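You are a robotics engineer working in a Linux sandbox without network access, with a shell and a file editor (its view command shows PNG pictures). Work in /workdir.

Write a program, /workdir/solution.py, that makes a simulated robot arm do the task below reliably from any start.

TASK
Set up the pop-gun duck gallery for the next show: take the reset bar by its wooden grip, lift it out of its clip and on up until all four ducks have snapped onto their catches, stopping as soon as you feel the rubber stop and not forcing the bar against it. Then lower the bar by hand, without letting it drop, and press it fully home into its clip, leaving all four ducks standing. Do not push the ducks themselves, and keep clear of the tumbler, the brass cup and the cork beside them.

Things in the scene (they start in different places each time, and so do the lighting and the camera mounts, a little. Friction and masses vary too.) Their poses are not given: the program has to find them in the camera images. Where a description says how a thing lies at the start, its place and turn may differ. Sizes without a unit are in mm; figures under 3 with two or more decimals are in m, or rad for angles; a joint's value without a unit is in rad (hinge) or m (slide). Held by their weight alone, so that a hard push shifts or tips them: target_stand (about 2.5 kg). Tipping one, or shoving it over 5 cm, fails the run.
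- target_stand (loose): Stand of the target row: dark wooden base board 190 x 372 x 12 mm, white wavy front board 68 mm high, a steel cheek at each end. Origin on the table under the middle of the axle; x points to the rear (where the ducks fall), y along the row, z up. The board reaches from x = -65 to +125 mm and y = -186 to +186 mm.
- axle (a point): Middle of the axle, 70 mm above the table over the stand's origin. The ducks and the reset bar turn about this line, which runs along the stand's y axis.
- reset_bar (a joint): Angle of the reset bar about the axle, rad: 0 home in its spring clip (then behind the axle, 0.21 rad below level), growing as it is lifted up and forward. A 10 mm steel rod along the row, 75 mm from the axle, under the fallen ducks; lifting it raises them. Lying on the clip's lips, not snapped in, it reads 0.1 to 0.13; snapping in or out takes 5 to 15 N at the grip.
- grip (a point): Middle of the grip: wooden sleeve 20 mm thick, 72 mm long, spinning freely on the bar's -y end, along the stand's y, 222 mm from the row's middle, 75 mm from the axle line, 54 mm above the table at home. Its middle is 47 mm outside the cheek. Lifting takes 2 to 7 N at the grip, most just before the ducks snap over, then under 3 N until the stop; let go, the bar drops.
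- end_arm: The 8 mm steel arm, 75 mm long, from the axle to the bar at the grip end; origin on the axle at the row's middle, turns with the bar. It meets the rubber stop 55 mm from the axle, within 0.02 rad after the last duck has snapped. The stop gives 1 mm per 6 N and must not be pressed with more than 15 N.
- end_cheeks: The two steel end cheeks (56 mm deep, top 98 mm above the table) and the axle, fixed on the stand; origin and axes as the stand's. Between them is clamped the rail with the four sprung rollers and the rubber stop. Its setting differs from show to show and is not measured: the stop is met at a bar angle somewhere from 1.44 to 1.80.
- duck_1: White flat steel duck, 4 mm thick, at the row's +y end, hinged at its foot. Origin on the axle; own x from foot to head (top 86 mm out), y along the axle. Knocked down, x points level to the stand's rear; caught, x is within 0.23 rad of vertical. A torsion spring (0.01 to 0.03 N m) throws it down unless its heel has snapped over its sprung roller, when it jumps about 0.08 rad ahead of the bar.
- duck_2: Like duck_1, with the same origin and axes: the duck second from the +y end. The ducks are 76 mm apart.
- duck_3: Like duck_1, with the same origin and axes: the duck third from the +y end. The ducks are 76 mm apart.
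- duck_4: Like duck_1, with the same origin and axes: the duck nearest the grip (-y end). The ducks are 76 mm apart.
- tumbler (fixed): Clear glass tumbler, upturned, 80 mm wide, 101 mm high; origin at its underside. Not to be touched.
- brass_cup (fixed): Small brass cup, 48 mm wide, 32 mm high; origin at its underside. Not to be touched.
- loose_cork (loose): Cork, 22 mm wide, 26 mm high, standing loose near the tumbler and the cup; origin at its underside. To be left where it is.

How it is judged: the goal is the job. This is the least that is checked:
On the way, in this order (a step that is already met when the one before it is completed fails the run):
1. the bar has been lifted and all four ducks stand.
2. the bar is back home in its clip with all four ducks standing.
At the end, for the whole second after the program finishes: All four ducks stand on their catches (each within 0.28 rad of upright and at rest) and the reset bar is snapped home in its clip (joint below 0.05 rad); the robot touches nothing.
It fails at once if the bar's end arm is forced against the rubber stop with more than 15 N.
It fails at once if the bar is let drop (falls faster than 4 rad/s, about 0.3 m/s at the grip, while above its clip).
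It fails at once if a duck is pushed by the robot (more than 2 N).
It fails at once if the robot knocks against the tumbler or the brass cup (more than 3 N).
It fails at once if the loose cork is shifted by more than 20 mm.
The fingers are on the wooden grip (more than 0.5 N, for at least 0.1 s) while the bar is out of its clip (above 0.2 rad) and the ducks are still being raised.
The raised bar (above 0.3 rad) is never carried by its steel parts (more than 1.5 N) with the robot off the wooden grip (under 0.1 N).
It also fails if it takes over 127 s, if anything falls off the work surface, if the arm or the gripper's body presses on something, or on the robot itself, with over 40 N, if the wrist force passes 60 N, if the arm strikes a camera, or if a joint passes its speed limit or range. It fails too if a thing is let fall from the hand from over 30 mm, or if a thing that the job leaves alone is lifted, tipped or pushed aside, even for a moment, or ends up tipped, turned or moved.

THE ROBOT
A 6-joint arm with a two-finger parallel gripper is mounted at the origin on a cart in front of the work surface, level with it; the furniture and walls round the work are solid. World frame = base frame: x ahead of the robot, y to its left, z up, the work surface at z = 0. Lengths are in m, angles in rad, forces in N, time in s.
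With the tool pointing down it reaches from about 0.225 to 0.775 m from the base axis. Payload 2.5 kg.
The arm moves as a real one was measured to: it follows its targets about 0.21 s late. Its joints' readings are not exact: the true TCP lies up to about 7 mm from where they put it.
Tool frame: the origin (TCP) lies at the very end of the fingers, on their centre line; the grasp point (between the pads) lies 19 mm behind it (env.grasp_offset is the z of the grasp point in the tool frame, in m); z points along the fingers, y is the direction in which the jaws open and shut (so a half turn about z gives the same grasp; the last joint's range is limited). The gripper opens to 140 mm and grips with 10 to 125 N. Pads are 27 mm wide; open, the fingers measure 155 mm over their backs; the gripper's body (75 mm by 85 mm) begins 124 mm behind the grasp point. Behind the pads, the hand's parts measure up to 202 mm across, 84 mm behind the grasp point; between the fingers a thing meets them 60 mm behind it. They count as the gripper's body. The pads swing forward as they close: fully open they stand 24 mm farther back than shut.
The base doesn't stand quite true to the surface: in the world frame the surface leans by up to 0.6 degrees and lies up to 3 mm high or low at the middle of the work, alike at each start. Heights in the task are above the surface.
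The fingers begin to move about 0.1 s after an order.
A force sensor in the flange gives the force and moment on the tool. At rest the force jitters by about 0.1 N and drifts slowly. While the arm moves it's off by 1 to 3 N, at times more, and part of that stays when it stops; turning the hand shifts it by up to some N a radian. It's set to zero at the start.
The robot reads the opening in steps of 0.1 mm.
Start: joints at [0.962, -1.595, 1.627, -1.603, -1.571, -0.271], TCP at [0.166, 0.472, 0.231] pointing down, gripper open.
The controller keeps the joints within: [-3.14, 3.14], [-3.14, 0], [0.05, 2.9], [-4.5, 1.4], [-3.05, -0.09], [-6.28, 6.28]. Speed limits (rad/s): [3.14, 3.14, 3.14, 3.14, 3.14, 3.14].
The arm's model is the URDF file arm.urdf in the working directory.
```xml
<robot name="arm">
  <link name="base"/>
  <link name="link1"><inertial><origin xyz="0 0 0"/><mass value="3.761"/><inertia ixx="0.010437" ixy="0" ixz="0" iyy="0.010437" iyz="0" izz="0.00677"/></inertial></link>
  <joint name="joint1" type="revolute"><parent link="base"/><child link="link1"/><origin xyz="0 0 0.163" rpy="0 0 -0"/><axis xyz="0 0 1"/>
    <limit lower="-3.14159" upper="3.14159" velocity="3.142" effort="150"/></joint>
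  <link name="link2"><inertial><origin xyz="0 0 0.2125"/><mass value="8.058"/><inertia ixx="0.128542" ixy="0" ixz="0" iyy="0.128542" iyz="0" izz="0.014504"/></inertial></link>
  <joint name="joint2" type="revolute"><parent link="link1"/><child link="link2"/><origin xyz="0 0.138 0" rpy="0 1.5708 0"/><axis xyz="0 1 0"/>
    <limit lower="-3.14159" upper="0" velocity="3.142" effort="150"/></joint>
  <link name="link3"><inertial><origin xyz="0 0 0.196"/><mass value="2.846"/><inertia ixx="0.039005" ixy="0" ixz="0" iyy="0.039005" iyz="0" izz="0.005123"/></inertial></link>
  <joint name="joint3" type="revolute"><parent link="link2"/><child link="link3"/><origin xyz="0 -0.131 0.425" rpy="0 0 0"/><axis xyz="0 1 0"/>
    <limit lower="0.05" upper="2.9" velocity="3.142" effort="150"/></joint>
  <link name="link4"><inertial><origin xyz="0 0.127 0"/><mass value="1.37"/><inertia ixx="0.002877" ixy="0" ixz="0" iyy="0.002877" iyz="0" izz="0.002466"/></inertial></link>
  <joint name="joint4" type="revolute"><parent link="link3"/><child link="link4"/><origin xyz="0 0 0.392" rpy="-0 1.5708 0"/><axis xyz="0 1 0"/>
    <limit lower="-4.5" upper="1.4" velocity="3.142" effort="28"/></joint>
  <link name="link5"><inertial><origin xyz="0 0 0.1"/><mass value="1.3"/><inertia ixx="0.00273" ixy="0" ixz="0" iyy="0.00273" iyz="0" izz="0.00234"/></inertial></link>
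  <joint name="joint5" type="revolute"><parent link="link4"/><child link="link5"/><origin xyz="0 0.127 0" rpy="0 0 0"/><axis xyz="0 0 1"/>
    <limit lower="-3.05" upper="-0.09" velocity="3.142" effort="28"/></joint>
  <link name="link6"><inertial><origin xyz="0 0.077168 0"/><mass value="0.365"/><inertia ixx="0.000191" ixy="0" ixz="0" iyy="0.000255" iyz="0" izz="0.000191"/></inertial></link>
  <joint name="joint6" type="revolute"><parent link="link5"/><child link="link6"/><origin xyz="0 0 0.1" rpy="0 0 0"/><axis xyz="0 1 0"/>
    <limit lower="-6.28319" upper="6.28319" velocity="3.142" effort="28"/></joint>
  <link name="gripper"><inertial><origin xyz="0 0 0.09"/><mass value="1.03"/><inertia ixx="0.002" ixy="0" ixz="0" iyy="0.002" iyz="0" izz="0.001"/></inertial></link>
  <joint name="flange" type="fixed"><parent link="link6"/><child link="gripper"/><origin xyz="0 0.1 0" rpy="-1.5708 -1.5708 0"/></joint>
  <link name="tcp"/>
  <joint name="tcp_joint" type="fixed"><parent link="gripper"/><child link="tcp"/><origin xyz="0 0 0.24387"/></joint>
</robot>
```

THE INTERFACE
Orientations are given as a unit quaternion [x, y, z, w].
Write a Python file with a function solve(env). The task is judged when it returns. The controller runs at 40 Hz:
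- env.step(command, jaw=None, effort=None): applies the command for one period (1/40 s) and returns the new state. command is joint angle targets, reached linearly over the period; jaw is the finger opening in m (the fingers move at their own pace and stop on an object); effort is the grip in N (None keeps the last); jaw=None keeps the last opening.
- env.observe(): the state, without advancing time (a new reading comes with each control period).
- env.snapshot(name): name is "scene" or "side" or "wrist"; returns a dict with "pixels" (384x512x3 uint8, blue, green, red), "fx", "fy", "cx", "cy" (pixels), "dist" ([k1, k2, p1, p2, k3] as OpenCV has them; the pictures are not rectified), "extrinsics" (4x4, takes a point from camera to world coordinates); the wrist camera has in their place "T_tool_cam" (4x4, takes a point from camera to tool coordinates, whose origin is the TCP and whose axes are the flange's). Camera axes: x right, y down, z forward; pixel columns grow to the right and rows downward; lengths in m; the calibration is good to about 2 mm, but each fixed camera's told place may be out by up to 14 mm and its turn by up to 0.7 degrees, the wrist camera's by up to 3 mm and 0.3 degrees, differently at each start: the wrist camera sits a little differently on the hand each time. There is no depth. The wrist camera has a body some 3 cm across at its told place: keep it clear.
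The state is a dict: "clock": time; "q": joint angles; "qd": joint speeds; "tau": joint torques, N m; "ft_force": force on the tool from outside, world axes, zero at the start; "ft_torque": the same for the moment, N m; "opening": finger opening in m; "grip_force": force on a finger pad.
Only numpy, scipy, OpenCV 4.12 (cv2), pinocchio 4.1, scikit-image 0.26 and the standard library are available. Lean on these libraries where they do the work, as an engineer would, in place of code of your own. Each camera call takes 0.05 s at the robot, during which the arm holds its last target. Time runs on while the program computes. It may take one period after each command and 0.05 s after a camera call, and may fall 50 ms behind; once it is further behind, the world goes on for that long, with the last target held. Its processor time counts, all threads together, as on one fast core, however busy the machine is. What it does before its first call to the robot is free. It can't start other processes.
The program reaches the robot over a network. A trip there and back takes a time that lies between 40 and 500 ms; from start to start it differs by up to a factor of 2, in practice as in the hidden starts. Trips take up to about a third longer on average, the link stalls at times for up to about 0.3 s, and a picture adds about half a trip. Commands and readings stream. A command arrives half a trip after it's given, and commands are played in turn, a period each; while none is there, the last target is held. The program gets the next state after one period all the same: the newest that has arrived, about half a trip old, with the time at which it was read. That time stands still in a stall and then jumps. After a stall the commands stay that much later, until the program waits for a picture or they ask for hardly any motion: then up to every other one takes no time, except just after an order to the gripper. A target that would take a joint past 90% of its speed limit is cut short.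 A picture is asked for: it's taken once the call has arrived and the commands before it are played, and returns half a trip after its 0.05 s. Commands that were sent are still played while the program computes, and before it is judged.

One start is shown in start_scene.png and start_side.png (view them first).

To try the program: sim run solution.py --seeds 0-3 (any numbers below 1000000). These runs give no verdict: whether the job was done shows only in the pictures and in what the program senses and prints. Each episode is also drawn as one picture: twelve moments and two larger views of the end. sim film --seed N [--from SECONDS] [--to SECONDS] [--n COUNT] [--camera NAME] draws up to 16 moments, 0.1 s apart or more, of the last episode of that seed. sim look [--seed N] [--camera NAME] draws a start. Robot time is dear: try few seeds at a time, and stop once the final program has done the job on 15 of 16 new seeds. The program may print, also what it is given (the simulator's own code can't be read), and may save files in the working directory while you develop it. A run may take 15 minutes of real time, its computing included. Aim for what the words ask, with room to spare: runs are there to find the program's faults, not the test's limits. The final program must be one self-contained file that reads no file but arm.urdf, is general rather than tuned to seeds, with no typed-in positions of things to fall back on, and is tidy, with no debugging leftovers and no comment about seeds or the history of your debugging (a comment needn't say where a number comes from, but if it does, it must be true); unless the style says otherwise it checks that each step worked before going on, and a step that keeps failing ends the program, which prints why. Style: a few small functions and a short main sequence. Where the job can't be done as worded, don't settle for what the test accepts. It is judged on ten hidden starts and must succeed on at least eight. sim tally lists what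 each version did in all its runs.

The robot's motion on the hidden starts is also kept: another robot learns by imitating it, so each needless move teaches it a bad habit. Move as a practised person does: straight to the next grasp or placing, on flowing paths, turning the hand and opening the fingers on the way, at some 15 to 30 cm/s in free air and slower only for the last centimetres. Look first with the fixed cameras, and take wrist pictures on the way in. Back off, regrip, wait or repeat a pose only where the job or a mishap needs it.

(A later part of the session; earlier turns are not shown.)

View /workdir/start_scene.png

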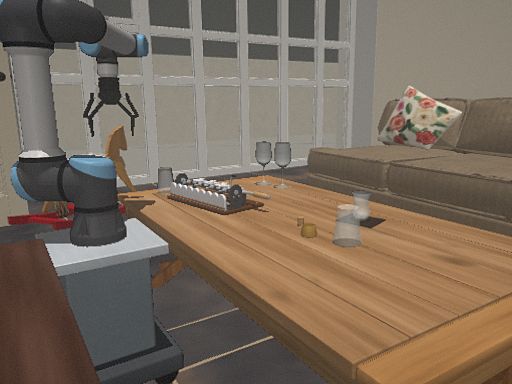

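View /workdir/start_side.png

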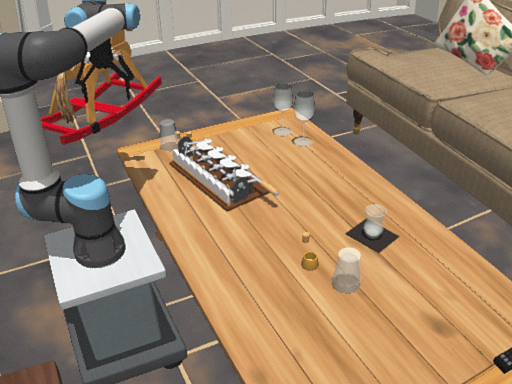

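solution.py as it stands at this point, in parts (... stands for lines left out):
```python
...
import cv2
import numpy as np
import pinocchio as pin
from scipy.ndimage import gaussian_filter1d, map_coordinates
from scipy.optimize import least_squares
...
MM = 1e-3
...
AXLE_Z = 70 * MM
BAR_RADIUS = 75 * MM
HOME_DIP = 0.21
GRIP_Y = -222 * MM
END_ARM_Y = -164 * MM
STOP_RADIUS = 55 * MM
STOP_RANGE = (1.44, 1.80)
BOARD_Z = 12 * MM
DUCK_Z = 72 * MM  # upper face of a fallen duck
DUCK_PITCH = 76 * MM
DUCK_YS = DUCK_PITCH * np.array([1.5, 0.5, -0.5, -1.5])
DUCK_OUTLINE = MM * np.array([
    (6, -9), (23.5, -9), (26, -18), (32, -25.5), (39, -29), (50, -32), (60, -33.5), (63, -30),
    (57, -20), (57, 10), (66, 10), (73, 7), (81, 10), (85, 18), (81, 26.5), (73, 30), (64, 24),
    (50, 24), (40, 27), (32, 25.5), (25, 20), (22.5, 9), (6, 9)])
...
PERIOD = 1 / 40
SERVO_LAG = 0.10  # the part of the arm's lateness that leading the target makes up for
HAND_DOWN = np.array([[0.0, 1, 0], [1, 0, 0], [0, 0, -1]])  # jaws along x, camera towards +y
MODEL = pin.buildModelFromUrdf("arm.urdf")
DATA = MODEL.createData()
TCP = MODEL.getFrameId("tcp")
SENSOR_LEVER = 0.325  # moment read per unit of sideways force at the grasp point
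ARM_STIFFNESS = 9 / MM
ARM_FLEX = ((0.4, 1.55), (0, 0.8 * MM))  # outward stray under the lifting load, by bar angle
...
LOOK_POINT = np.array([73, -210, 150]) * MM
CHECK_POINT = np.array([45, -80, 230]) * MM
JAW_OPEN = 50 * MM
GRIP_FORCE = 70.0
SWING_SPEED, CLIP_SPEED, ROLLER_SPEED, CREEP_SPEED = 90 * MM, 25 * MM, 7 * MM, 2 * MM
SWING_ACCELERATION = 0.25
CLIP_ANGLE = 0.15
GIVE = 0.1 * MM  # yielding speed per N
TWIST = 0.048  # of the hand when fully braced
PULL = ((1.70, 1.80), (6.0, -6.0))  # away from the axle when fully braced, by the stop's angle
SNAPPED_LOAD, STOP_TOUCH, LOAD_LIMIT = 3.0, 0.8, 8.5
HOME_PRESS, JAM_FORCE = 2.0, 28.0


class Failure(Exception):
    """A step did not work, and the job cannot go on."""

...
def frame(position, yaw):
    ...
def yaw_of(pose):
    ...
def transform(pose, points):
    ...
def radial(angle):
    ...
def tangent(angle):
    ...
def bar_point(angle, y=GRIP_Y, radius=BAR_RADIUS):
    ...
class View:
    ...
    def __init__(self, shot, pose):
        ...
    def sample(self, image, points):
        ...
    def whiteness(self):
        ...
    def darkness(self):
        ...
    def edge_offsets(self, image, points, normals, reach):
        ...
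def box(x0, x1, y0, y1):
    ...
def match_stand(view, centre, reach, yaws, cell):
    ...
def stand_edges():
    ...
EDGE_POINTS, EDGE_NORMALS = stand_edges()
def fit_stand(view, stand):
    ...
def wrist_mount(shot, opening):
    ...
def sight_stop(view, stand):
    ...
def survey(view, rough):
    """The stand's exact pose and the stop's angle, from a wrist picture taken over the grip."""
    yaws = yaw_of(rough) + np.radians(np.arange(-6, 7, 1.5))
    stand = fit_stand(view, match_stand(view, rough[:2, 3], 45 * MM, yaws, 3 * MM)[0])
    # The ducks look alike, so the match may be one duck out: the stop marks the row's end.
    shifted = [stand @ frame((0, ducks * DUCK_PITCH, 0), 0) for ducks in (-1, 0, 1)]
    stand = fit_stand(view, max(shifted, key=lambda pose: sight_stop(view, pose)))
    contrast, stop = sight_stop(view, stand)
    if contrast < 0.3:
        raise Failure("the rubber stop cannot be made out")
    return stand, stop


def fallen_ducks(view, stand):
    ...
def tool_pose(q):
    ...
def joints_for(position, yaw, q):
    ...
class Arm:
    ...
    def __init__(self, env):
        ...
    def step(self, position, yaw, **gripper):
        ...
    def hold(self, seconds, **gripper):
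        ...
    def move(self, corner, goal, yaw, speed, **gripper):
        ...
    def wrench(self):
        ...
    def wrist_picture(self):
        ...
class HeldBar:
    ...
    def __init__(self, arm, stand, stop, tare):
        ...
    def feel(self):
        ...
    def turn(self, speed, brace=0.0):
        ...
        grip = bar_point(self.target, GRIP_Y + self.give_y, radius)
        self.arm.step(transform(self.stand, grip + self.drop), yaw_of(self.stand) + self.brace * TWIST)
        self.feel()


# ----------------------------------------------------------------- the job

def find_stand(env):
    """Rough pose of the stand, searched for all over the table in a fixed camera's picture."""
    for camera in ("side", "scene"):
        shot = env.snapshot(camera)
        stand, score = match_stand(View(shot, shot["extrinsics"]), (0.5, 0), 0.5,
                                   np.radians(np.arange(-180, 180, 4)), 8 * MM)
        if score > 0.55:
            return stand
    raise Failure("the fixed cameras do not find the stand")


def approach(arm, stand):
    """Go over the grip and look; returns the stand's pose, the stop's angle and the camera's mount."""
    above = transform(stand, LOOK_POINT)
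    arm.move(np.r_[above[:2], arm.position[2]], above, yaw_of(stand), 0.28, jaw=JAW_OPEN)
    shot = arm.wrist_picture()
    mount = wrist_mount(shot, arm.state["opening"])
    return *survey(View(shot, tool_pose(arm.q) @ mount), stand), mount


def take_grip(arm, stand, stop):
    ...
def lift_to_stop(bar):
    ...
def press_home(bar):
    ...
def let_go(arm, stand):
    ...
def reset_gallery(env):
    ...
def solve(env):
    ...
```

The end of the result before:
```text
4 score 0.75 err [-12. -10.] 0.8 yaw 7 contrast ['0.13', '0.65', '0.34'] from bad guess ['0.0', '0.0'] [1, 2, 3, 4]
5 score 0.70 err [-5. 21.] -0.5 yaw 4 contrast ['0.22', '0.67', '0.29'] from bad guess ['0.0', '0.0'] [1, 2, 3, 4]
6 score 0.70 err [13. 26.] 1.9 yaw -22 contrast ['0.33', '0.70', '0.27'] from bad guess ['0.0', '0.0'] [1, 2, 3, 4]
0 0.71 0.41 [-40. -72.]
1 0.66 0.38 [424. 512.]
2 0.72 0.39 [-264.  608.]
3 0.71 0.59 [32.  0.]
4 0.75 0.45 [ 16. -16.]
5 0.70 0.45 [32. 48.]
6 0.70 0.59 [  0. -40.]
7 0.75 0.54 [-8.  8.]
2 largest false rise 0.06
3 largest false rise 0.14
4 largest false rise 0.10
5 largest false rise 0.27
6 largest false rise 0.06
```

```bash
cd /workdir; python3 - <<'E'
s=open('solution.py').read()
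i=s.index('def find_stand');j=s.index('def approach')
s=s[:i]+'''def find_stand(env):
    """Rough pose of the stand, searched for all over the table in the side camera's picture."""
    shot = env.snapshot("side")
    yaws = np.radians(np.arange(-180, 180, 4))
    stand, score = match_stand(View(shot, shot["extrinsics"]), (0.5, 0), 0.5, yaws, 8 * MM)
    if score < 0.5:
        raise Failure("the side camera does not find the stand")
    return stand


'''+s[j:]
s=s.replace('3.0, 0.8, 8.5','3.0, 1.0, 8.5').replace('contrast < 0.3:','contrast < 0.35:')
open('solution.py','w').write(s)
E
cat solution.py; sim run solution.py --seeds 100-107
```

```text
"""Reset the duck gallery: lift the bar by its grip to the rubber stop, then press it home."""
import cv2
import numpy as np
import pinocchio as pin
from scipy.ndimage import gaussian_filter1d, map_coordinates
from scipy.optimize import least_squares

cv2.setNumThreads(1)
MM = 1e-3

# The stand, in its own frame.
AXLE_Z = 70 * MM
BAR_RADIUS = 75 * MM
HOME_DIP = 0.21
GRIP_Y = -222 * MM
END_ARM_Y = -164 * MM
STOP_RADIUS = 55 * MM
STOP_RANGE = (1.44, 1.80)
BOARD_Z = 12 * MM
DUCK_Z = 72 * MM  # upper face of a fallen duck
DUCK_PITCH = 76 * MM
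DUCK_YS = DUCK_PITCH * np.array([1.5, 0.5, -0.5, -1.5])
DUCK_OUTLINE = MM * np.array([
    (6, -9), (23.5, -9), (26, -18), (32, -25.5), (39, -29), (50, -32), (60, -33.5), (63, -30),
    (57, -20), (57, 10), (66, 10), (73, 7), (81, 10), (85, 18), (81, 26.5), (73, 30), (64, 24),
    (50, 24), (40, 27), (32, 25.5), (25, 20), (22.5, 9), (6, 9)])

# The robot.
PERIOD = 1 / 40
SERVO_LAG = 0.10  # the part of the arm's lateness that leading the target makes up for
HAND_DOWN = np.array([[0.0, 1, 0], [1, 0, 0], [0, 0, -1]])  # jaws along x, camera towards +y
MODEL = pin.buildModelFromUrdf("arm.urdf")
DATA = MODEL.createData()
TCP = MODEL.getFrameId("tcp")
SENSOR_LEVER = 0.325  # moment read per unit of sideways force at the grasp point
ARM_STIFFNESS = 9 / MM
ARM_FLEX = ((0.4, 1.55), (0, 0.8 * MM))  # outward stray under the lifting load, by bar angle

# The handling. Points are TCP positions in the stand's frame; forces are at the grip.
LOOK_POINT = np.array([73, -210, 150]) * MM
CHECK_POINT = np.array([45, -80, 230]) * MM
JAW_OPEN = 50 * MM
GRIP_FORCE = 70.0
SWING_SPEED, CLIP_SPEED, ROLLER_SPEED, CREEP_SPEED = 90 * MM, 25 * MM, 7 * MM, 2 * MM
SWING_ACCELERATION = 0.25
CLIP_ANGLE = 0.15
GIVE = 0.1 * MM  # yielding speed per N
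TWIST = 0.048  # of the hand when fully braced
PULL = ((1.70, 1.80), (6.0, -6.0))  # away from the axle when fully braced, by the stop's angle
SNAPPED_LOAD, STOP_TOUCH, LOAD_LIMIT = 3.0, 1.0, 8.5
HOME_PRESS, JAM_FORCE = 2.0, 28.0


class Failure(Exception):
    """A step did not work, and the job cannot go on."""


# ---------------------------------------------------------------- geometry

def frame(position, yaw):
    return pin.SE3(pin.rpy.rpyToMatrix(0.0, 0.0, float(yaw)), np.array(position, float)).homogeneous


def yaw_of(pose):
    return np.arctan2(pose[1, 0], pose[0, 0])


def transform(pose, points):
    return np.asarray(points) @ pose[:3, :3].T + pose[:3, 3]


def radial(angle):
    """Direction from the axle to the bar at this bar angle, in the stand's frame."""
    return np.array([np.cos(angle - HOME_DIP), 0.0, np.sin(angle - HOME_DIP)])


def tangent(angle):
    return radial(angle + np.pi / 2)


def bar_point(angle, y=GRIP_Y, radius=BAR_RADIUS):
    return np.array([0.0, y, AXLE_Z]) + radius * radial(angle)


# ------------------------------------------------------------------ vision

class View:
    """A picture, with the pose of the camera that took it."""

    def __init__(self, shot, pose):
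        self.shot, self.pose = shot, pose
        self.blue, self.green, self.red = cv2.split(np.log(shot["pixels"].astype(np.float32) + 10))

    def sample(self, image, points):
        """Values of an image where the 3D points appear; NaN outside the picture."""
        shot = self.shot
        local = transform(np.linalg.inv(self.pose), points)
        x, y = local[..., 0] / local[..., 2], local[..., 1] / local[..., 2]
        k1, k2, p1, p2, k3 = shot["dist"]
        r2 = np.minimum(x * x + y * y, 1.5)
        gain = 1 + r2 * (k1 + r2 * (k2 + r2 * k3)) + 2 * (p1 * y + p2 * x)
        column = shot["fx"] * (x * gain + p2 * r2) + shot["cx"]
        row = shot["fy"] * (y * gain + p1 * r2) + shot["cy"]
        return map_coordinates(image, [row, column], order=1, cval=np.nan)

    def whiteness(self):
        """1 on white paint and bright steel, lit or shaded; 0 on wood and dark parts."""
        colourless = np.clip((0.35 - np.abs(self.red - self.blue)) / 0.2, 0, 1)
        return colourless * np.clip((self.blue - 4.4) / 0.9, 0, 1)

    def darkness(self):
        return np.clip((5.2 - self.green) / 0.7, 0, 1)

    def edge_offsets(self, image, points, normals, reach):
        """How far along each normal the image falls most steeply; NaN where there is no edge."""
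        pitch = 0.1 * MM
        steps = np.arange(-reach, reach, pitch)
        profiles = self.sample(image, points[:, None] + steps[:, None] * normals[:, None])
        fall = -gaussian_filter1d(profiles, 0.6 * MM / pitch, order=1, mode="nearest") / pitch
        return np.where(fall.max(axis=1) > 0.12 / MM, steps[fall.argmax(axis=1)], np.nan)


def box(x0, x1, y0, y1):
    return MM * np.array([(x0, y0), (x1, y0), (x1, y1), (x0, y1)])


def match_stand(view, centre, reach, yaws, cell):
    """Match plan drawings of the stand against the picture as seen from above.

    Searches within `reach` of `centre`; returns the best pose and its score (at most 1).
    """
    bright = [DUCK_OUTLINE + (0, y) for y in DUCK_YS] + [
        box(-54, -42, -172, 172), box(-4, 4, -168, 168), box(0, 73, -168, -160)]
    layers = [(view.whiteness(), DUCK_Z, bright, 0.7),
              (np.maximum(view.darkness(), view.whiteness()), BOARD_Z, [box(-65, 125, -186, 186)], 0.3)]
    half, span = round(0.24 / cell), round(reach / cell)
    ticks = cell * np.arange(-half - span, half + span + 1)
    x, y = np.meshgrid(centre[0] + ticks, centre[1] + ticks)
    scores = np.zeros((len(yaws), 2 * span + 1, 2 * span + 1), np.float32)
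    for image, z, shapes, weight in layers:
        plan = np.nan_to_num(view.sample(image, np.dstack([x, y, np.full_like(x, z)])))
        for score, yaw in zip(scores, yaws):
            turn = frame((0, 0, 0), yaw)[:2, :2]
            drawing = np.zeros((2 * half + 1, 2 * half + 1), np.uint8)
            for shape in shapes:
                corners = np.round(16 * (shape @ turn.T / cell + half)).astype(np.int32)
                cv2.fillPoly(drawing, [corners], 1, shift=4)
            score += weight * cv2.matchTemplate(plan, drawing.astype(np.float32), cv2.TM_CCOEFF_NORMED)
    best, row, column = np.unravel_index(scores.argmax(), scores.shape)
    return frame((x[0, column + half], y[row + half, 0], 0), yaws[best]), scores.max()


def stand_edges():
    """Points on the outlines of the bright parts of the knocked-down row, and outward normals."""
    lines = []  # start, end, distance of the outline to the right of that line
    rods = [(bar_point(0, -183 * MM), bar_point(0, -171 * MM), 5 * MM),
            (bar_point(0, END_ARM_Y, 35 * MM), bar_point(0, END_ARM_Y, 65 * MM), 4 * MM)]
    for y in DUCK_YS:
        corners = np.c_[DUCK_OUTLINE + (0, y), np.full(len(DUCK_OUTLINE), DUCK_Z)]
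        lines += [(a, b, 0) for a, b in zip(corners, corners[1:])]
        lines.append(((-31 * MM, y + MM, AXLE_Z), (-31 * MM, y - MM, AXLE_Z), 0))
        rods.append(((-28 * MM, y, AXLE_Z), (-14 * MM, y, AXLE_Z), 2.5 * MM))
        rods.append((bar_point(0, y - 28 * MM), bar_point(0, y + 4 * MM), 5 * MM))
    lines += rods + [(b, a, radius) for a, b, radius in rods]
    points, normals = [], []
    for a, b, radius in lines:
        along = np.subtract(b, a)
        normal = np.cross(along, (0, 0, 1)) / np.linalg.norm(along[:2])
        count = int(np.ceil(np.linalg.norm(along) / (3 * MM)))
        points += [a + along * (i + 0.5) / count + radius * normal for i in range(count)]
        normals += [normal] * count
    return np.array(points), np.array(normals)


EDGE_POINTS, EDGE_NORMALS = stand_edges()


def fit_stand(view, stand):
    """Refine the stand's position, height and yaw on the edges in a close picture."""
    for reach in (5 * MM, 3 * MM, 2.5 * MM):
        points, normals = transform(stand, EDGE_POINTS), EDGE_NORMALS @ stand[:3, :3].T
        offsets = view.edge_offsets(view.blue, points, normals, reach)
        seen = np.isfinite(offsets)
        if seen.sum() < 80:
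            raise Failure("the wrist camera sees too little of the stand")
        points, normals, offsets = points[seen], normals[seen], offsets[seen]
        rays = points - view.pose[:3, 3]
        # Edge shift per unit of x, y, z, yaw, and of the blur that widens bright parts.
        effects = np.c_[normals[:, :2], -np.sum(rays * normals, axis=1) / rays[:, 2],
                        np.cross(points - stand[:3, 3], normals)[:, 2], np.ones(len(points))]
        fit = least_squares(lambda change: (effects @ change - offsets) / MM, np.zeros(5),
                            lambda _: effects / MM, loss="soft_l1", f_scale=0.3, x_scale=MM)
        stand = frame(stand[:3, 3] + fit.x[:3], yaw_of(stand) + fit.x[3])
    if np.median(np.abs(fit.fun)) > 0.8:
        raise Failure("the wrist picture does not fit the stand")
    return stand


def wrist_mount(shot, opening):
    """The wrist camera's pose on the hand, shifted so that the fingertips appear where they are."""
    mount = np.array(shot["T_tool_cam"])
    view = View(shot, mount)
    shifts = []
    for side in (-1, 1):
        tips = np.array([(x * MM, side * opening / 2, -MM) for x in range(-6, 9)])
        outward = np.tile((0, side, 0), (len(tips), 1))
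        shifts.append(side * np.nanmedian(view.edge_offsets(view.red, tips, outward, 8 * MM)))
    if not abs(shifts[0] - shifts[1]) < 4 * MM:
        raise Failure("the fingertips are not recognised in the wrist picture")
    return frame((0, -np.mean(shifts), 0), 0) @ mount


def sight_stop(view, stand):
    """Find the stop's black, round-ended rubber; returns its contrast and the bar angle that meets it."""
    angles = np.arange(STOP_RANGE[0] - 0.04, STOP_RANGE[1] + 0.04, 0.005)
    fan = np.linspace(-1.1, 1.1, 9)
    outward = np.array([(side * np.cos(a), np.sin(a), 0) for side in (1, -1) for a in fan])
    ahead = np.repeat([8.5 * MM, 20.5 * MM], len(fan))  # centres of its two ends, from the end arm
    centres = np.array([bar_point(a, END_ARM_Y, STOP_RADIUS) + np.outer(ahead, tangent(a)) for a in angles])
    inside, outside = (view.sample(view.red, transform(stand, centres + radius * outward))
                       for radius in (3.5 * MM, 5.5 * MM))
    contrast = np.nan_to_num(np.tanh((outside - inside) / 0.6)).mean(axis=1)
    return contrast.max(), angles[contrast.argmax()]


def survey(view, rough):
    """The stand's exact pose and the stop's angle, from a wrist picture taken over the grip."""
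    yaws = yaw_of(rough) + np.radians(np.arange(-6, 7, 1.5))
    stand = fit_stand(view, match_stand(view, rough[:2, 3], 45 * MM, yaws, 3 * MM)[0])
    # The ducks look alike, so the match may be one duck out: the stop marks the row's end.
    shifted = [stand @ frame((0, ducks * DUCK_PITCH, 0), 0) for ducks in (-1, 0, 1)]
    stand = fit_stand(view, max(shifted, key=lambda pose: sight_stop(view, pose)))
    contrast, stop = sight_stop(view, stand)
    if contrast < 0.35:
        raise Failure("the rubber stop cannot be made out")
    return stand, stop


def fallen_ducks(view, stand):
    """Numbers of the ducks whose white body is seen lying level."""
    body = np.array([(x * MM, y * MM, DUCK_Z) for x in range(34, 54, 3) for y in range(-18, 6, 3)])
    patches = view.sample(view.whiteness(), transform(stand, [body + (0, y, 0) for y in DUCK_YS]))
    return [number for number, patch in enumerate(patches, 1) if not np.mean(patch) < 0.2]


# ------------------------------------------------------------------ motion

def tool_pose(q):
    pin.framesForwardKinematics(MODEL, DATA, np.asarray(q))
    return DATA.oMf[TCP].homogeneous


def joints_for(position, yaw, q):
    """Joint angles near q that put the TCP there, pointing down."""
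    rotation = frame(position, yaw)[:3, :3] @ HAND_DOWN
    for _ in range(20):
        pose = tool_pose(q)
        error = np.r_[position - pose[:3, 3], pin.log3(rotation @ pose[:3, :3].T)]
        if np.abs(error).max() < 1e-7:
            return q
        q = q + np.linalg.solve(pin.computeFrameJacobian(MODEL, DATA, q, TCP, pin.LOCAL_WORLD_ALIGNED), error)
    raise Failure("the grip is out of reach")


class Arm:
    """Streams TCP targets and keeps the newest reading."""

    def __init__(self, env):
        self.env = env
        self.state = env.observe()
        self.q = np.array(self.state["q"])
        pose = tool_pose(self.q)
        self.position, self.yaw = pose[:3, 3], yaw_of(pose[:3, :3] @ HAND_DOWN.T)

    def step(self, position, yaw, **gripper):
        q = joints_for(position, yaw, self.q)
        self.state = self.env.step(q + (q - self.q) * SERVO_LAG / PERIOD, **gripper)
        self.q, self.position, self.yaw = q, position, yaw

    def hold(self, seconds, **gripper):
        for _ in range(round(seconds / PERIOD)):
            self.step(self.position, self.yaw, **gripper)

    def move(self, corner, goal, yaw, speed, **gripper):
        """One smooth curve that sets off towards `corner` and arrives from it."""
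        u = np.linspace(0, 1, 400)[:, None]
        path = (1 - u) ** 2 * self.position + 2 * u * (1 - u) * corner + u ** 2 * goal
        lengths = np.r_[0, np.cumsum(np.linalg.norm(np.diff(path, axis=0), axis=1))]
        pace = np.convolve(np.ones(int(lengths[-1] / speed / PERIOD) + 1), np.hanning(24))
        start_yaw = self.yaw
        for share in np.cumsum(pace) / pace.sum():
            position = np.array([np.interp(share * lengths[-1], lengths, axis) for axis in path.T])
            self.step(position, start_yaw + share * (yaw - start_yaw), **gripper)

    def wrench(self):
        return np.array([self.state["ft_force"], self.state["ft_torque"]])

    def wrist_picture(self):
        self.hold(0.1)
        shot = self.env.snapshot("wrist")
        self.state = self.env.observe()
        return shot


class HeldBar:
    """The bar in the hand: turns it about the axle, and feels what it resists with.

    The grip spins, so the hand stays upright, and it yields a little to stay on the true arc.
    The ducks' peak load is enough to drag the loose stand, so the hand can brace it: a slight
    twist keeps it from swivelling, and a force along the end arm trades sideways push for lift.
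    """

    def __init__(self, arm, stand, stop, tare):
        self.arm, self.stand, self.stop, self.tare = arm, stand, stop, tare
        self.drop = np.array([0, 0, arm.env.grasp_offset])
        self.target = self.speed = self.brace = self.give_radial = self.give_y = 0.0
        self.feel()

    def feel(self):
        """Update the bar's angle, the force on the hand and the load that opposes lifting."""
        grip = transform(np.linalg.inv(self.stand), tool_pose(self.arm.state["q"])[:3, 3]) - self.drop
        self.angle = np.arctan2(grip[2] - AXLE_Z, grip[0]) + HOME_DIP
        self.force, moment = (self.arm.wrench() - self.tare) @ self.stand[:3, :3]
        self.force[0] = -moment[1] / SENSOR_LEVER  # in motion the moment is the quieter reading
        self.load = -self.force @ tangent(self.angle)

    def turn(self, speed, brace=0.0):
        """Move along the arc for one period, easing to this speed (up is positive) and brace (0 to 1)."""
        self.speed += np.clip(speed - self.speed, -SWING_ACCELERATION * PERIOD, SWING_ACCELERATION * PERIOD)
        self.target += self.speed * PERIOD / BAR_RADIUS
        self.brace += (brace - self.brace) * PERIOD / 0.15
        pull = self.brace * np.interp(self.stop, *PULL)
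        # Fully braced, the hand keeps its height, which holds the bar up even if the stand slips.
        give = GIVE * PERIOD * np.interp(self.brace, (0.5, 0.7), (1, 0))
        self.give_radial += give * (self.force @ radial(self.angle) + pull)
        self.give_y += give / 2 * self.force[1]
        radius = BAR_RADIUS + self.give_radial + pull / ARM_STIFFNESS - np.interp(self.target, *ARM_FLEX)
        grip = bar_point(self.target, GRIP_Y + self.give_y, radius)
        self.arm.step(transform(self.stand, grip + self.drop), yaw_of(self.stand) + self.brace * TWIST)
        self.feel()


# ----------------------------------------------------------------- the job

def find_stand(env):
    """Rough pose of the stand, searched for all over the table in the side camera's picture."""
    shot = env.snapshot("side")
    yaws = np.radians(np.arange(-180, 180, 4))
    stand, score = match_stand(View(shot, shot["extrinsics"]), (0.5, 0), 0.5, yaws, 8 * MM)
    if score < 0.5:
        raise Failure("the side camera does not find the stand")
    return stand


def approach(arm, stand):
    """Go over the grip and look; returns the stand's pose, the stop's angle and the camera's mount."""
    above = transform(stand, LOOK_POINT)
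    arm.move(np.r_[above[:2], arm.position[2]], above, yaw_of(stand), 0.28, jaw=JAW_OPEN)
    shot = arm.wrist_picture()
    mount = wrist_mount(shot, arm.state["opening"])
    return *survey(View(shot, tool_pose(arm.q) @ mount), stand), mount


def take_grip(arm, stand, stop):
    goal = transform(stand, bar_point(0) + (0, 0, arm.env.grasp_offset))
    arm.move(np.r_[goal[:2], 0.7 * arm.position[2] + 0.3 * goal[2]], goal, yaw_of(stand), 0.2)
    untouched = [arm.wrench()]
    for _ in range(round(2.5 / PERIOD)):
        arm.hold(PERIOD, jaw=0.0, effort=GRIP_FORCE)
        if arm.state["opening"] > 30 * MM:
            untouched.append(arm.wrench())
        elif arm.state["grip_force"] > GRIP_FORCE / 2 and 12 * MM < arm.state["opening"] < 22 * MM:
            return HeldBar(arm, stand, stop, np.mean(untouched[-4:], axis=0))
    let_go(arm, stand)
    raise Failure("the fingers did not close on the grip")


def lift_to_stop(bar):
    """Lift, slowing to a creep where the stop was seen; True once it is felt.

    The load peaks as the heels climb their rollers, dies away as they go over, and rises
    again at the rubber.
    """
    peak, trough = -np.inf, np.inf
    while bar.target < bar.stop + 0.2 and np.linalg.norm(bar.force) < JAM_FORCE:
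        to_go = bar.stop - bar.target
        speed = np.interp(to_go, (0.02, 0.07, 0.25, 0.5), (CREEP_SPEED, ROLLER_SPEED, ROLLER_SPEED, SWING_SPEED))
        brace = np.interp(to_go, (0.18, 0.27, 1.0), (1, 0.5, 0)) * (bar.load / peak if peak > 2 else 1)
        bar.turn(speed if bar.target > CLIP_ANGLE else CLIP_SPEED, np.clip(brace, 0, 1))
        if bar.angle < bar.stop - 0.2:
            continue
        peak = max(peak, bar.load)
        if bar.load < min(peak - 1.0, SNAPPED_LOAD):
            trough = min(trough, bar.load)
        if bar.load > trough + STOP_TOUCH:
            return True
        if bar.load > LOAD_LIMIT:
            break
    return False


def press_home(bar):
    """Lower the bar and press it through the clip; True once it is felt to bottom at home."""
    while bar.target > -0.06 and np.linalg.norm(bar.force) < JAM_FORCE:
        bar.turn(-np.interp(bar.target, (0, 0.04, CLIP_ANGLE, 0.45),
                            (CREEP_SPEED / 2, CLIP_SPEED, CLIP_SPEED, SWING_SPEED)))
        if bar.angle < 0.03 and bar.load < -HOME_PRESS:
            return True
    return False


def let_go(arm, stand):
    """Open the fingers and draw back to where the wrist camera sees the whole row."""
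    arm.hold(0.2, jaw=JAW_OPEN)
    goal = transform(stand, CHECK_POINT)
    arm.move(np.r_[arm.position[:2], goal[2]], goal, yaw_of(stand), 0.25)


def reset_gallery(env):
    arm = Arm(env)
    stand, stop, mount = approach(arm, find_stand(env))
    bar = take_grip(arm, stand, stop)
    felt = lift_to_stop(bar)
    print(f"Lifted to {bar.angle:.3f} rad; the stop, seen at {stop:.3f}, was {'' if felt else 'not '}felt.")
    home = press_home(bar)
    if bar.angle > CLIP_ANGLE:
        raise Failure("the bar jammed on the way down; it is kept in the hand")
    let_go(arm, stand)
    if not home:
        raise Failure("the bar was not felt to bottom in its clip")
    fallen = fallen_ducks(View(arm.wrist_picture(), tool_pose(arm.q) @ mount), stand)
    if fallen:
        raise Failure(f"ducks {fallen} did not catch")
    print(f"The bar is home at {bar.angle:.3f} rad and all four ducks stand.")


def solve(env):
    try:
        reset_gallery(env)
    except Failure as reason:
        print(f"Stopped: {reason}.")
seed 100: ran (18.74 s, 0.06 s of it while the program computed)
  peaks (forces smoothed over 0.04 s; joint_speed as a share of its limit): {'wrist_N': 8.33, 'joint_speed': 0.25}
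  printed:
    Lifted to 1.808 rad; the stop, seen at 1.795, was felt.
    The bar is home at 0.001 rad and all four ducks stand.
seed 101: ran (17.85 s, 0.06 s of it while the program computed)
  peaks (forces smoothed over 0.04 s; joint_speed as a share of its limit): {'wrist_N': 8.26, 'joint_speed': 0.26}
  printed:
    Lifted to 1.582 rad; the stop, seen at 1.600, was felt.
    The bar is home at 0.003 rad and all four ducks stand.
seed 102: ran (18.89 s, 0.07 s of it while the program computed)
  peaks (forces smoothed over 0.04 s; joint_speed as a share of its limit): {'wrist_N': 7.88, 'joint_speed': 0.24}
  printed:
    Lifted to 1.711 rad; the stop, seen at 1.710, was felt.
    The bar is home at 0.002 rad and all four ducks stand.
seed 103: ran (19.12 s, 0.06 s of it while the program computed)
  peaks (forces smoothed over 0.04 s; joint_speed as a share of its limit): {'wrist_N': 9.08, 'joint_speed': 0.27}
  printed:
    Lifted to 1.767 rad; the stop, seen at 1.765, was felt.
    The bar is home at 0.001 rad and all four ducks stand.
seed 104: ran (17.11 s, 0.07 s of it while the program computed)
  peaks (forces smoothed over 0.04 s; joint_speed as a share of its limit): {'wrist_N': 9.31, 'joint_speed': 0.24}
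  printed:
    Lifted to 1.604 rad; the stop, seen at 1.610, was felt.
    The bar is home at 0.002 rad and all four ducks stand.
seed 105: ran (17.48 s, 0.12 s of it while the program computed)
  peaks (forces smoothed over 0.04 s; joint_speed as a share of its limit): {'wrist_N': 8.16, 'joint_speed': 0.24}
  printed:
    Lifted to 1.615 rad; the stop, seen at 1.620, was felt.
    The bar is home at 0.002 rad and all four ducks stand.
seed 106: ran (18.72 s, 0.06 s of it while the program computed)
  peaks (forces smoothed over 0.04 s; joint_speed as a share of its limit): {'wrist_N': 7.72, 'joint_speed': 0.25}
  printed:
    Lifted to 1.803 rad; the stop, seen at 1.795, was felt.
    The bar is home at 0.003 rad and all four ducks stand.
seed 107: ran (17.2 s, 0.12 s of it while the program computed)
  peaks (forces smoothed over 0.04 s; joint_speed as a share of its limit): {'wrist_N': 8.5, 'joint_speed': 0.3}
  printed:
    Lifted to 1.639 rad; the stop, seen at 1.655, was felt.
    The bar is home at 0.003 rad and all four ducks stand.
seed 100 drawn, picture: /workdir/pics/film_32_100.png
seed 101 drawn, picture: /workdir/pics/film_32_101.png
seed 102 drawn, picture: /workdir/pics/film_32_102.png
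seed 103 drawn, picture: /workdir/pics/film_32_103.png
seed 104 drawn, picture: /workdir/pics/film_32_104.png
seed 105 drawn, picture: /workdir/pics/film_32_105.png
seed 106 drawn, picture: /workdir/pics/film_32_106.png
seed 107 drawn, picture: /workdir/pics/film_32_107.png
8 run
```

```bash
cd /workdir; sim run solution.py --seeds 108-115 | grep -v -e printed -e drawn; python3 - <<'E'
import cv2,glob,numpy as np
ims=[cv2.resize(cv2.imread(sorted(glob.glob(f'pics/film_*_{s}.png'))[-1])[675:],(660,248),interpolation=cv2.INTER_AREA) for s in range(100,116)];ims+=[ims[0]*0]*2
cv2.imwrite('pics/m.png',np.vstack([np.hstack(ims[i:i+3]) for i in range(0,18,3)]))
E
sim tally
```

View /workdir/pics/m.png

View /workdir/pics/film_32_103.png

```text
seed 108: ran (17.59 s, 0.06 s of it while the program computed)
  peaks (forces smoothed over 0.04 s; joint_speed as a share of its limit): {'wrist_N': 8.64, 'joint_speed': 0.26}
    Lifted to 1.561 rad; the stop, seen at 1.565, was felt.
    The bar is home at 0.002 rad and all four ducks stand.
seed 109: ran (17.3 s, 0.07 s of it while the program computed)
  peaks (forces smoothed over 0.04 s; joint_speed as a share of its limit): {'wrist_N': 9.59, 'joint_speed': 0.24}
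    Lifted to 1.676 rad; the stop, seen at 1.685, was felt.
    The bar is home at 0.002 rad and all four ducks stand.
seed 110: ran (18.0 s, 0.12 s of it while the program computed)
  peaks (forces smoothed over 0.04 s; joint_speed as a share of its limit): {'wrist_N': 9.01, 'joint_speed': 0.24}
    Lifted to 1.556 rad; the stop, seen at 1.565, was felt.
    The bar is home at 0.002 rad and all four ducks stand.
seed 111: ran (19.27 s, 0.07 s of it while the program computed)
  peaks (forces smoothed over 0.04 s; joint_speed as a share of its limit): {'wrist_N': 7.17, 'joint_speed': 0.24}
    Lifted to 1.740 rad; the stop, seen at 1.735, was felt.
    The bar is home at 0.002 rad and all four ducks stand.
seed 112: ran (16.81 s, 0.07 s of it while the program computed)
  peaks (forces smoothed over 0.04 s; joint_speed as a share of its limit): {'wrist_N': 8.94, 'joint_speed': 0.24}
    Lifted to 1.503 rad; the stop, seen at 1.520, was felt.
    The bar is home at 0.003 rad and all four ducks stand.
seed 113: ran (17.47 s, 0.07 s of it while the program computed)
  peaks (forces smoothed over 0.04 s; joint_speed as a share of its limit): {'wrist_N': 8.21, 'joint_speed': 0.3}
    Lifted to 1.637 rad; the stop, seen at 1.655, was felt.
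    The bar is home at 0.001 rad and all four ducks stand.
seed 114: ran (18.53 s, 0.07 s of it while the program computed)
  peaks (forces smoothed over 0.04 s; joint_speed as a share of its limit): {'wrist_N': 8.44, 'joint_speed': 0.22}
    Lifted to 1.688 rad; the stop, seen at 1.675, was felt.
    The bar is home at 0.002 rad and all four ducks stand.
seed 115: ran (17.38 s, 0.11 s of it while the program computed)
  peaks (forces smoothed over 0.04 s; joint_speed as a share of its limit): {'wrist_N': 8.69, 'joint_speed': 0.26}
    Lifted to 1.480 rad; the stop, seen at 1.490, was felt.
    The bar is home at 0.003 rad and all four ducks stand.
8 run
version 1, cap.py: 1 runs, on seeds 0; peak wrist force 0 N, highest fall 0 mm, largest shift of a thing to be left alone 0 mm
version 2, cap.py: 7 runs, on seeds 1-7; peak wrist force 0 N, highest fall 0 mm, largest shift of a thing to be left alone 0 mm
version 3, survey.py: 1 runs, on seeds 0; peak wrist force 1 N, highest fall 0 mm, largest shift of a thing to be left alone 0 mm
version 4, exp.py: 1 runs, on seeds 0; peak wrist force 13 N, highest fall 0 mm, largest shift of a thing to be left alone 0 mm
version 5, exp.py: 1 runs, on seeds 0; peak wrist force 8 N, highest fall 0 mm, largest shift of a thing to be left alone 0 mm
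version 6, exp.py: 1 runs, on seeds 0; peak wrist force 9 N, highest fall 0 mm, largest shift of a thing to be left alone 0 mm
version 7, dev.py: 4 runs, on seeds 0-3; peak wrist force 12 N, highest fall 0 mm, largest shift of a thing to be left alone 0 mm
version 8, dev.py: 3 runs, on seeds 0-2; peak wrist force 14 N, highest fall 0 mm, largest shift of a thing to be left alone 0 mm
version 9, dev.py: 5 runs, on seeds 2-6; peak wrist force 10 N, highest fall 0 mm, largest shift of a thing to be left alone 0 mm
version 10, solution.py as it stands: 16 runs, on seeds 100-115; peak wrist force 10 N, highest fall 0 mm, largest shift of a thing to be left alone 0 mm
```

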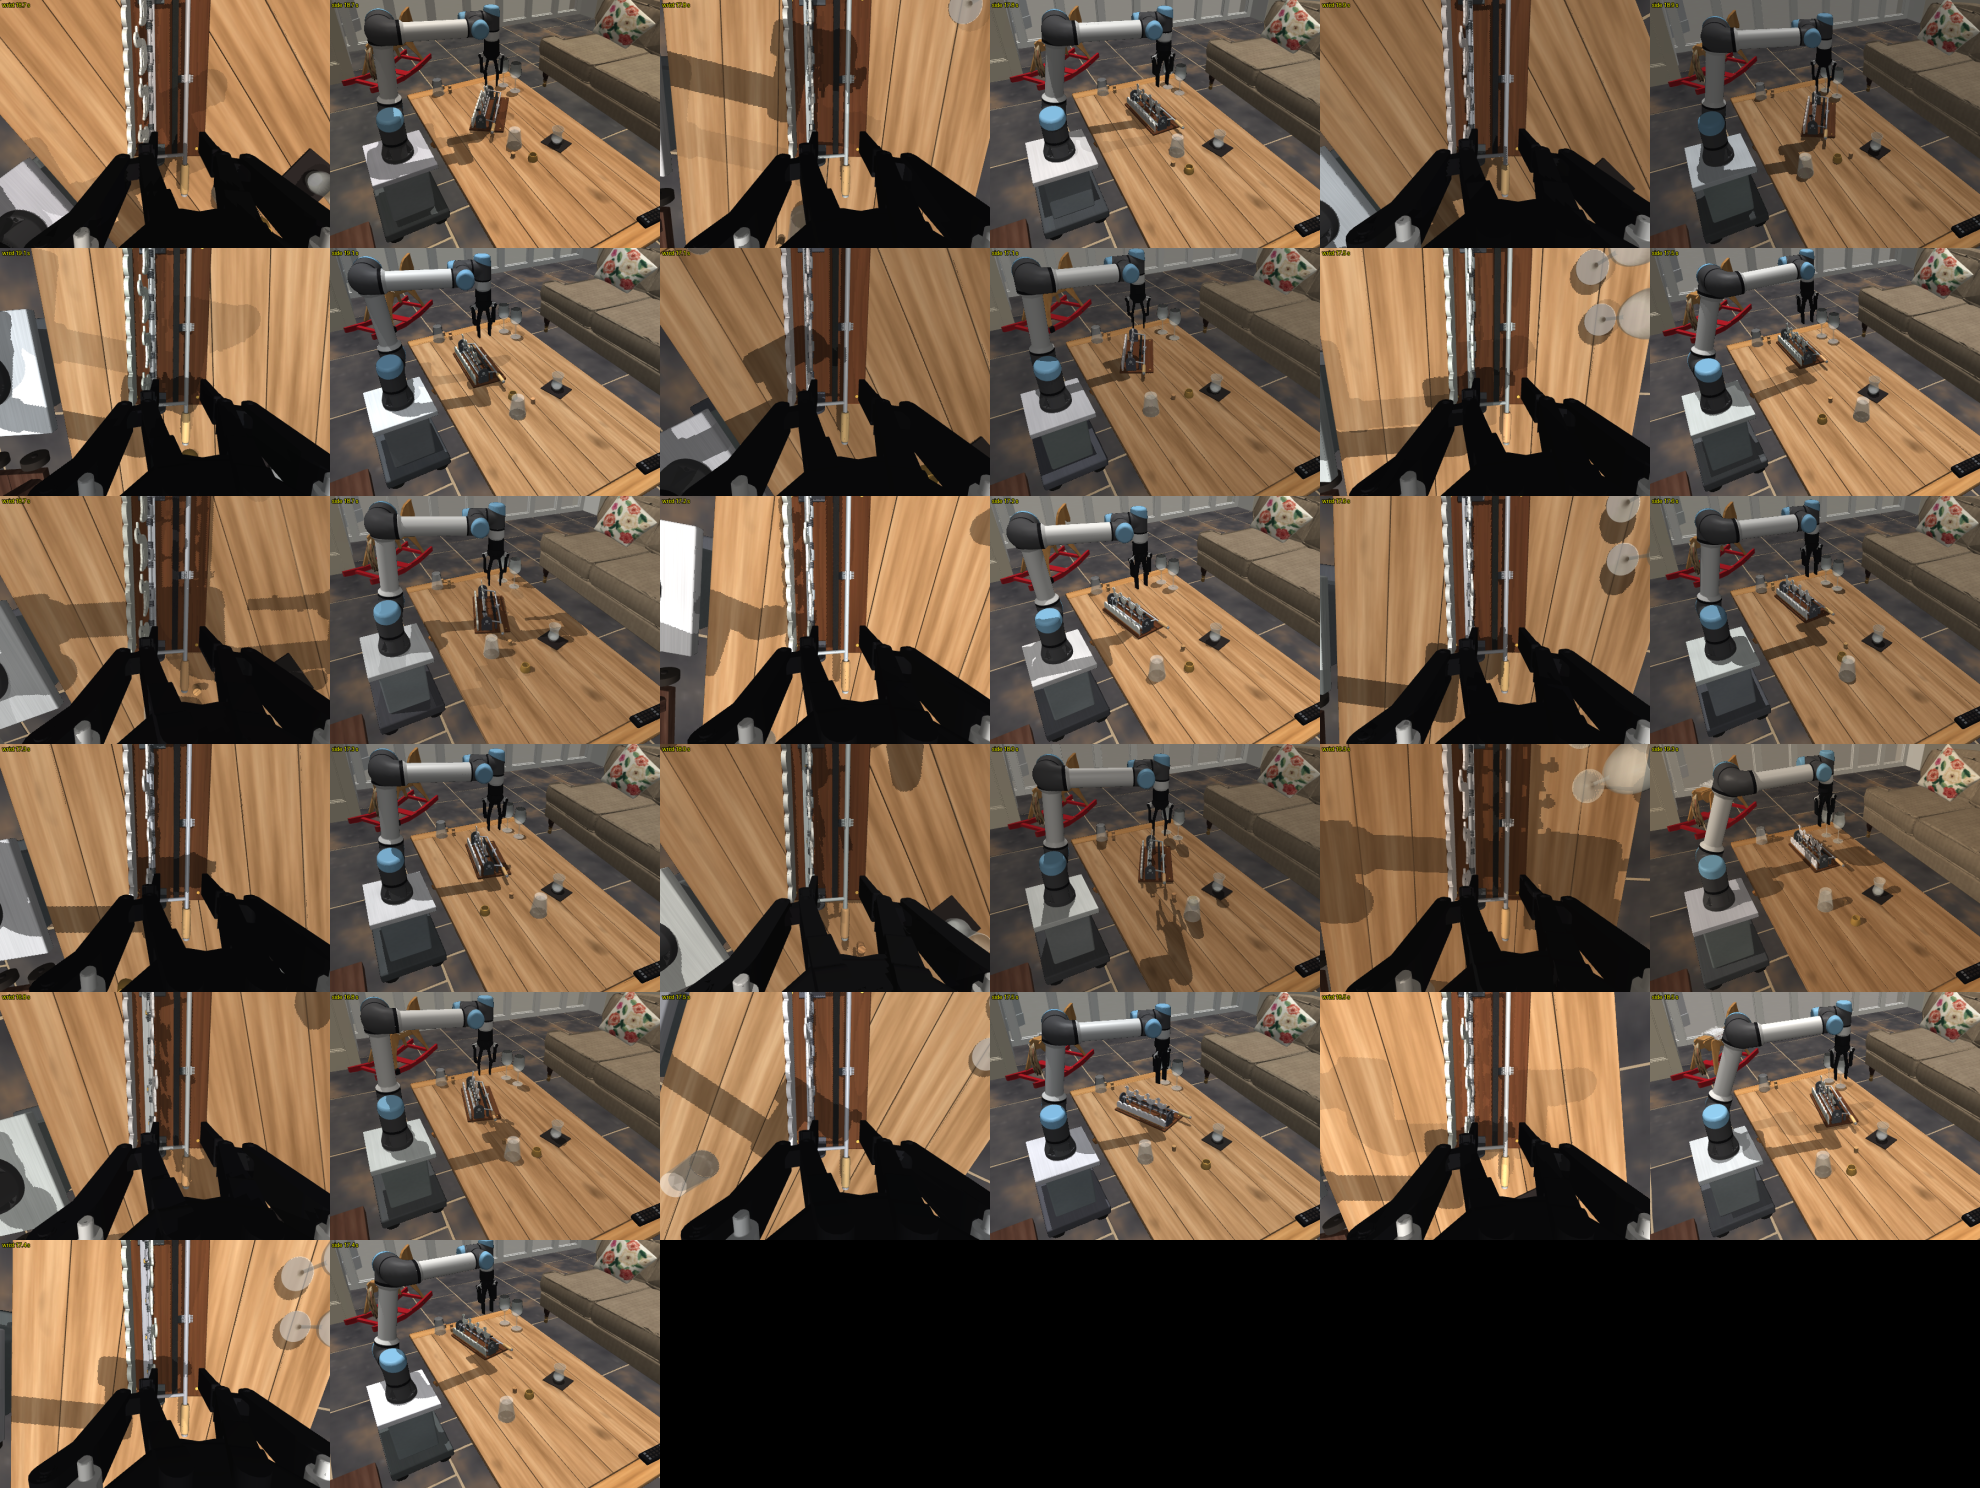

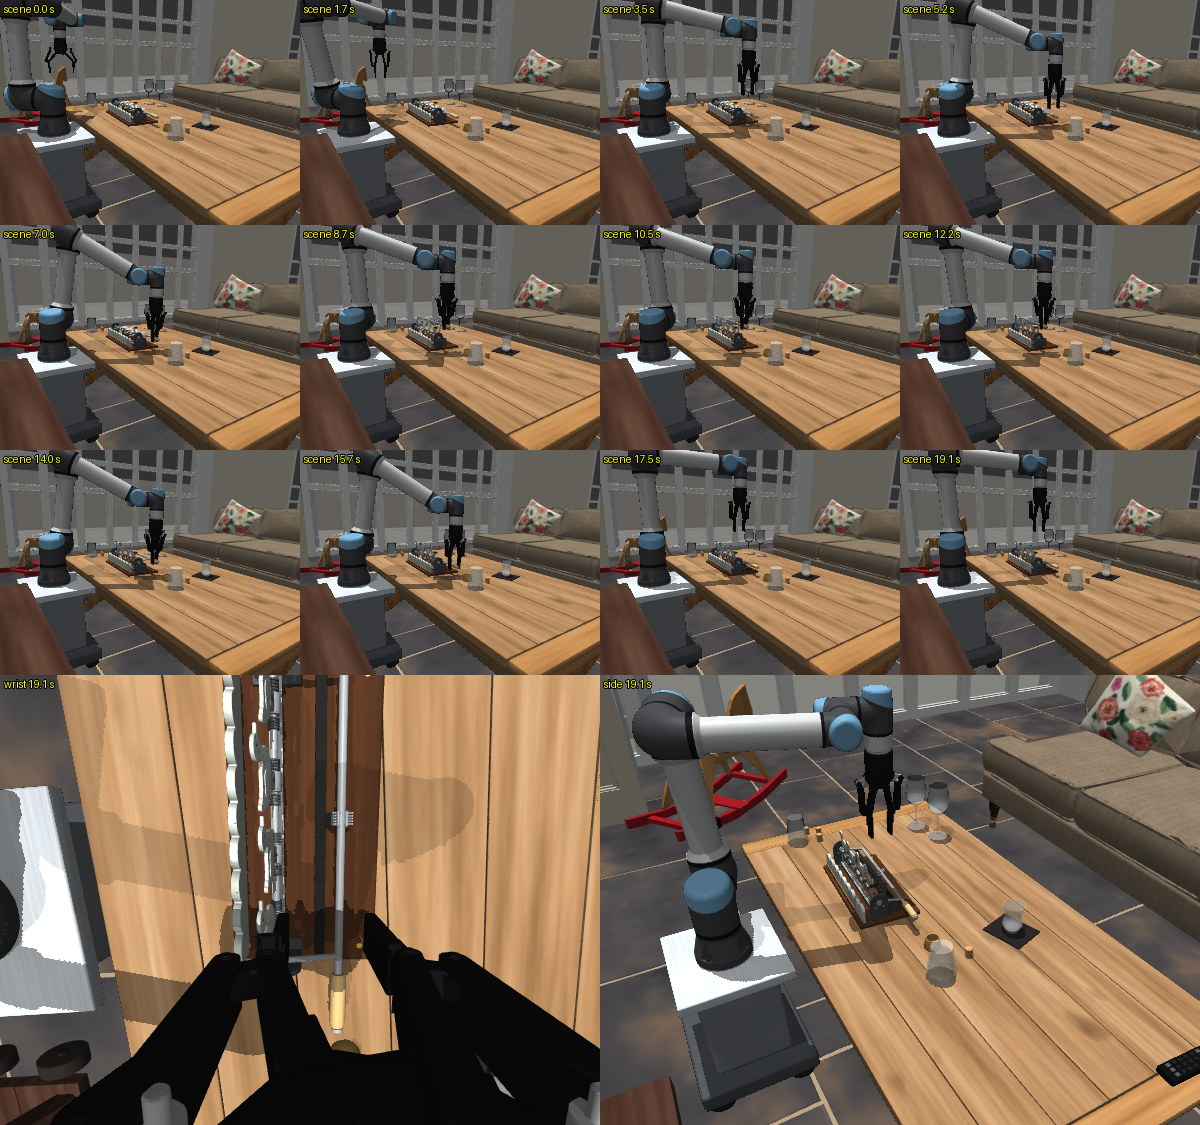

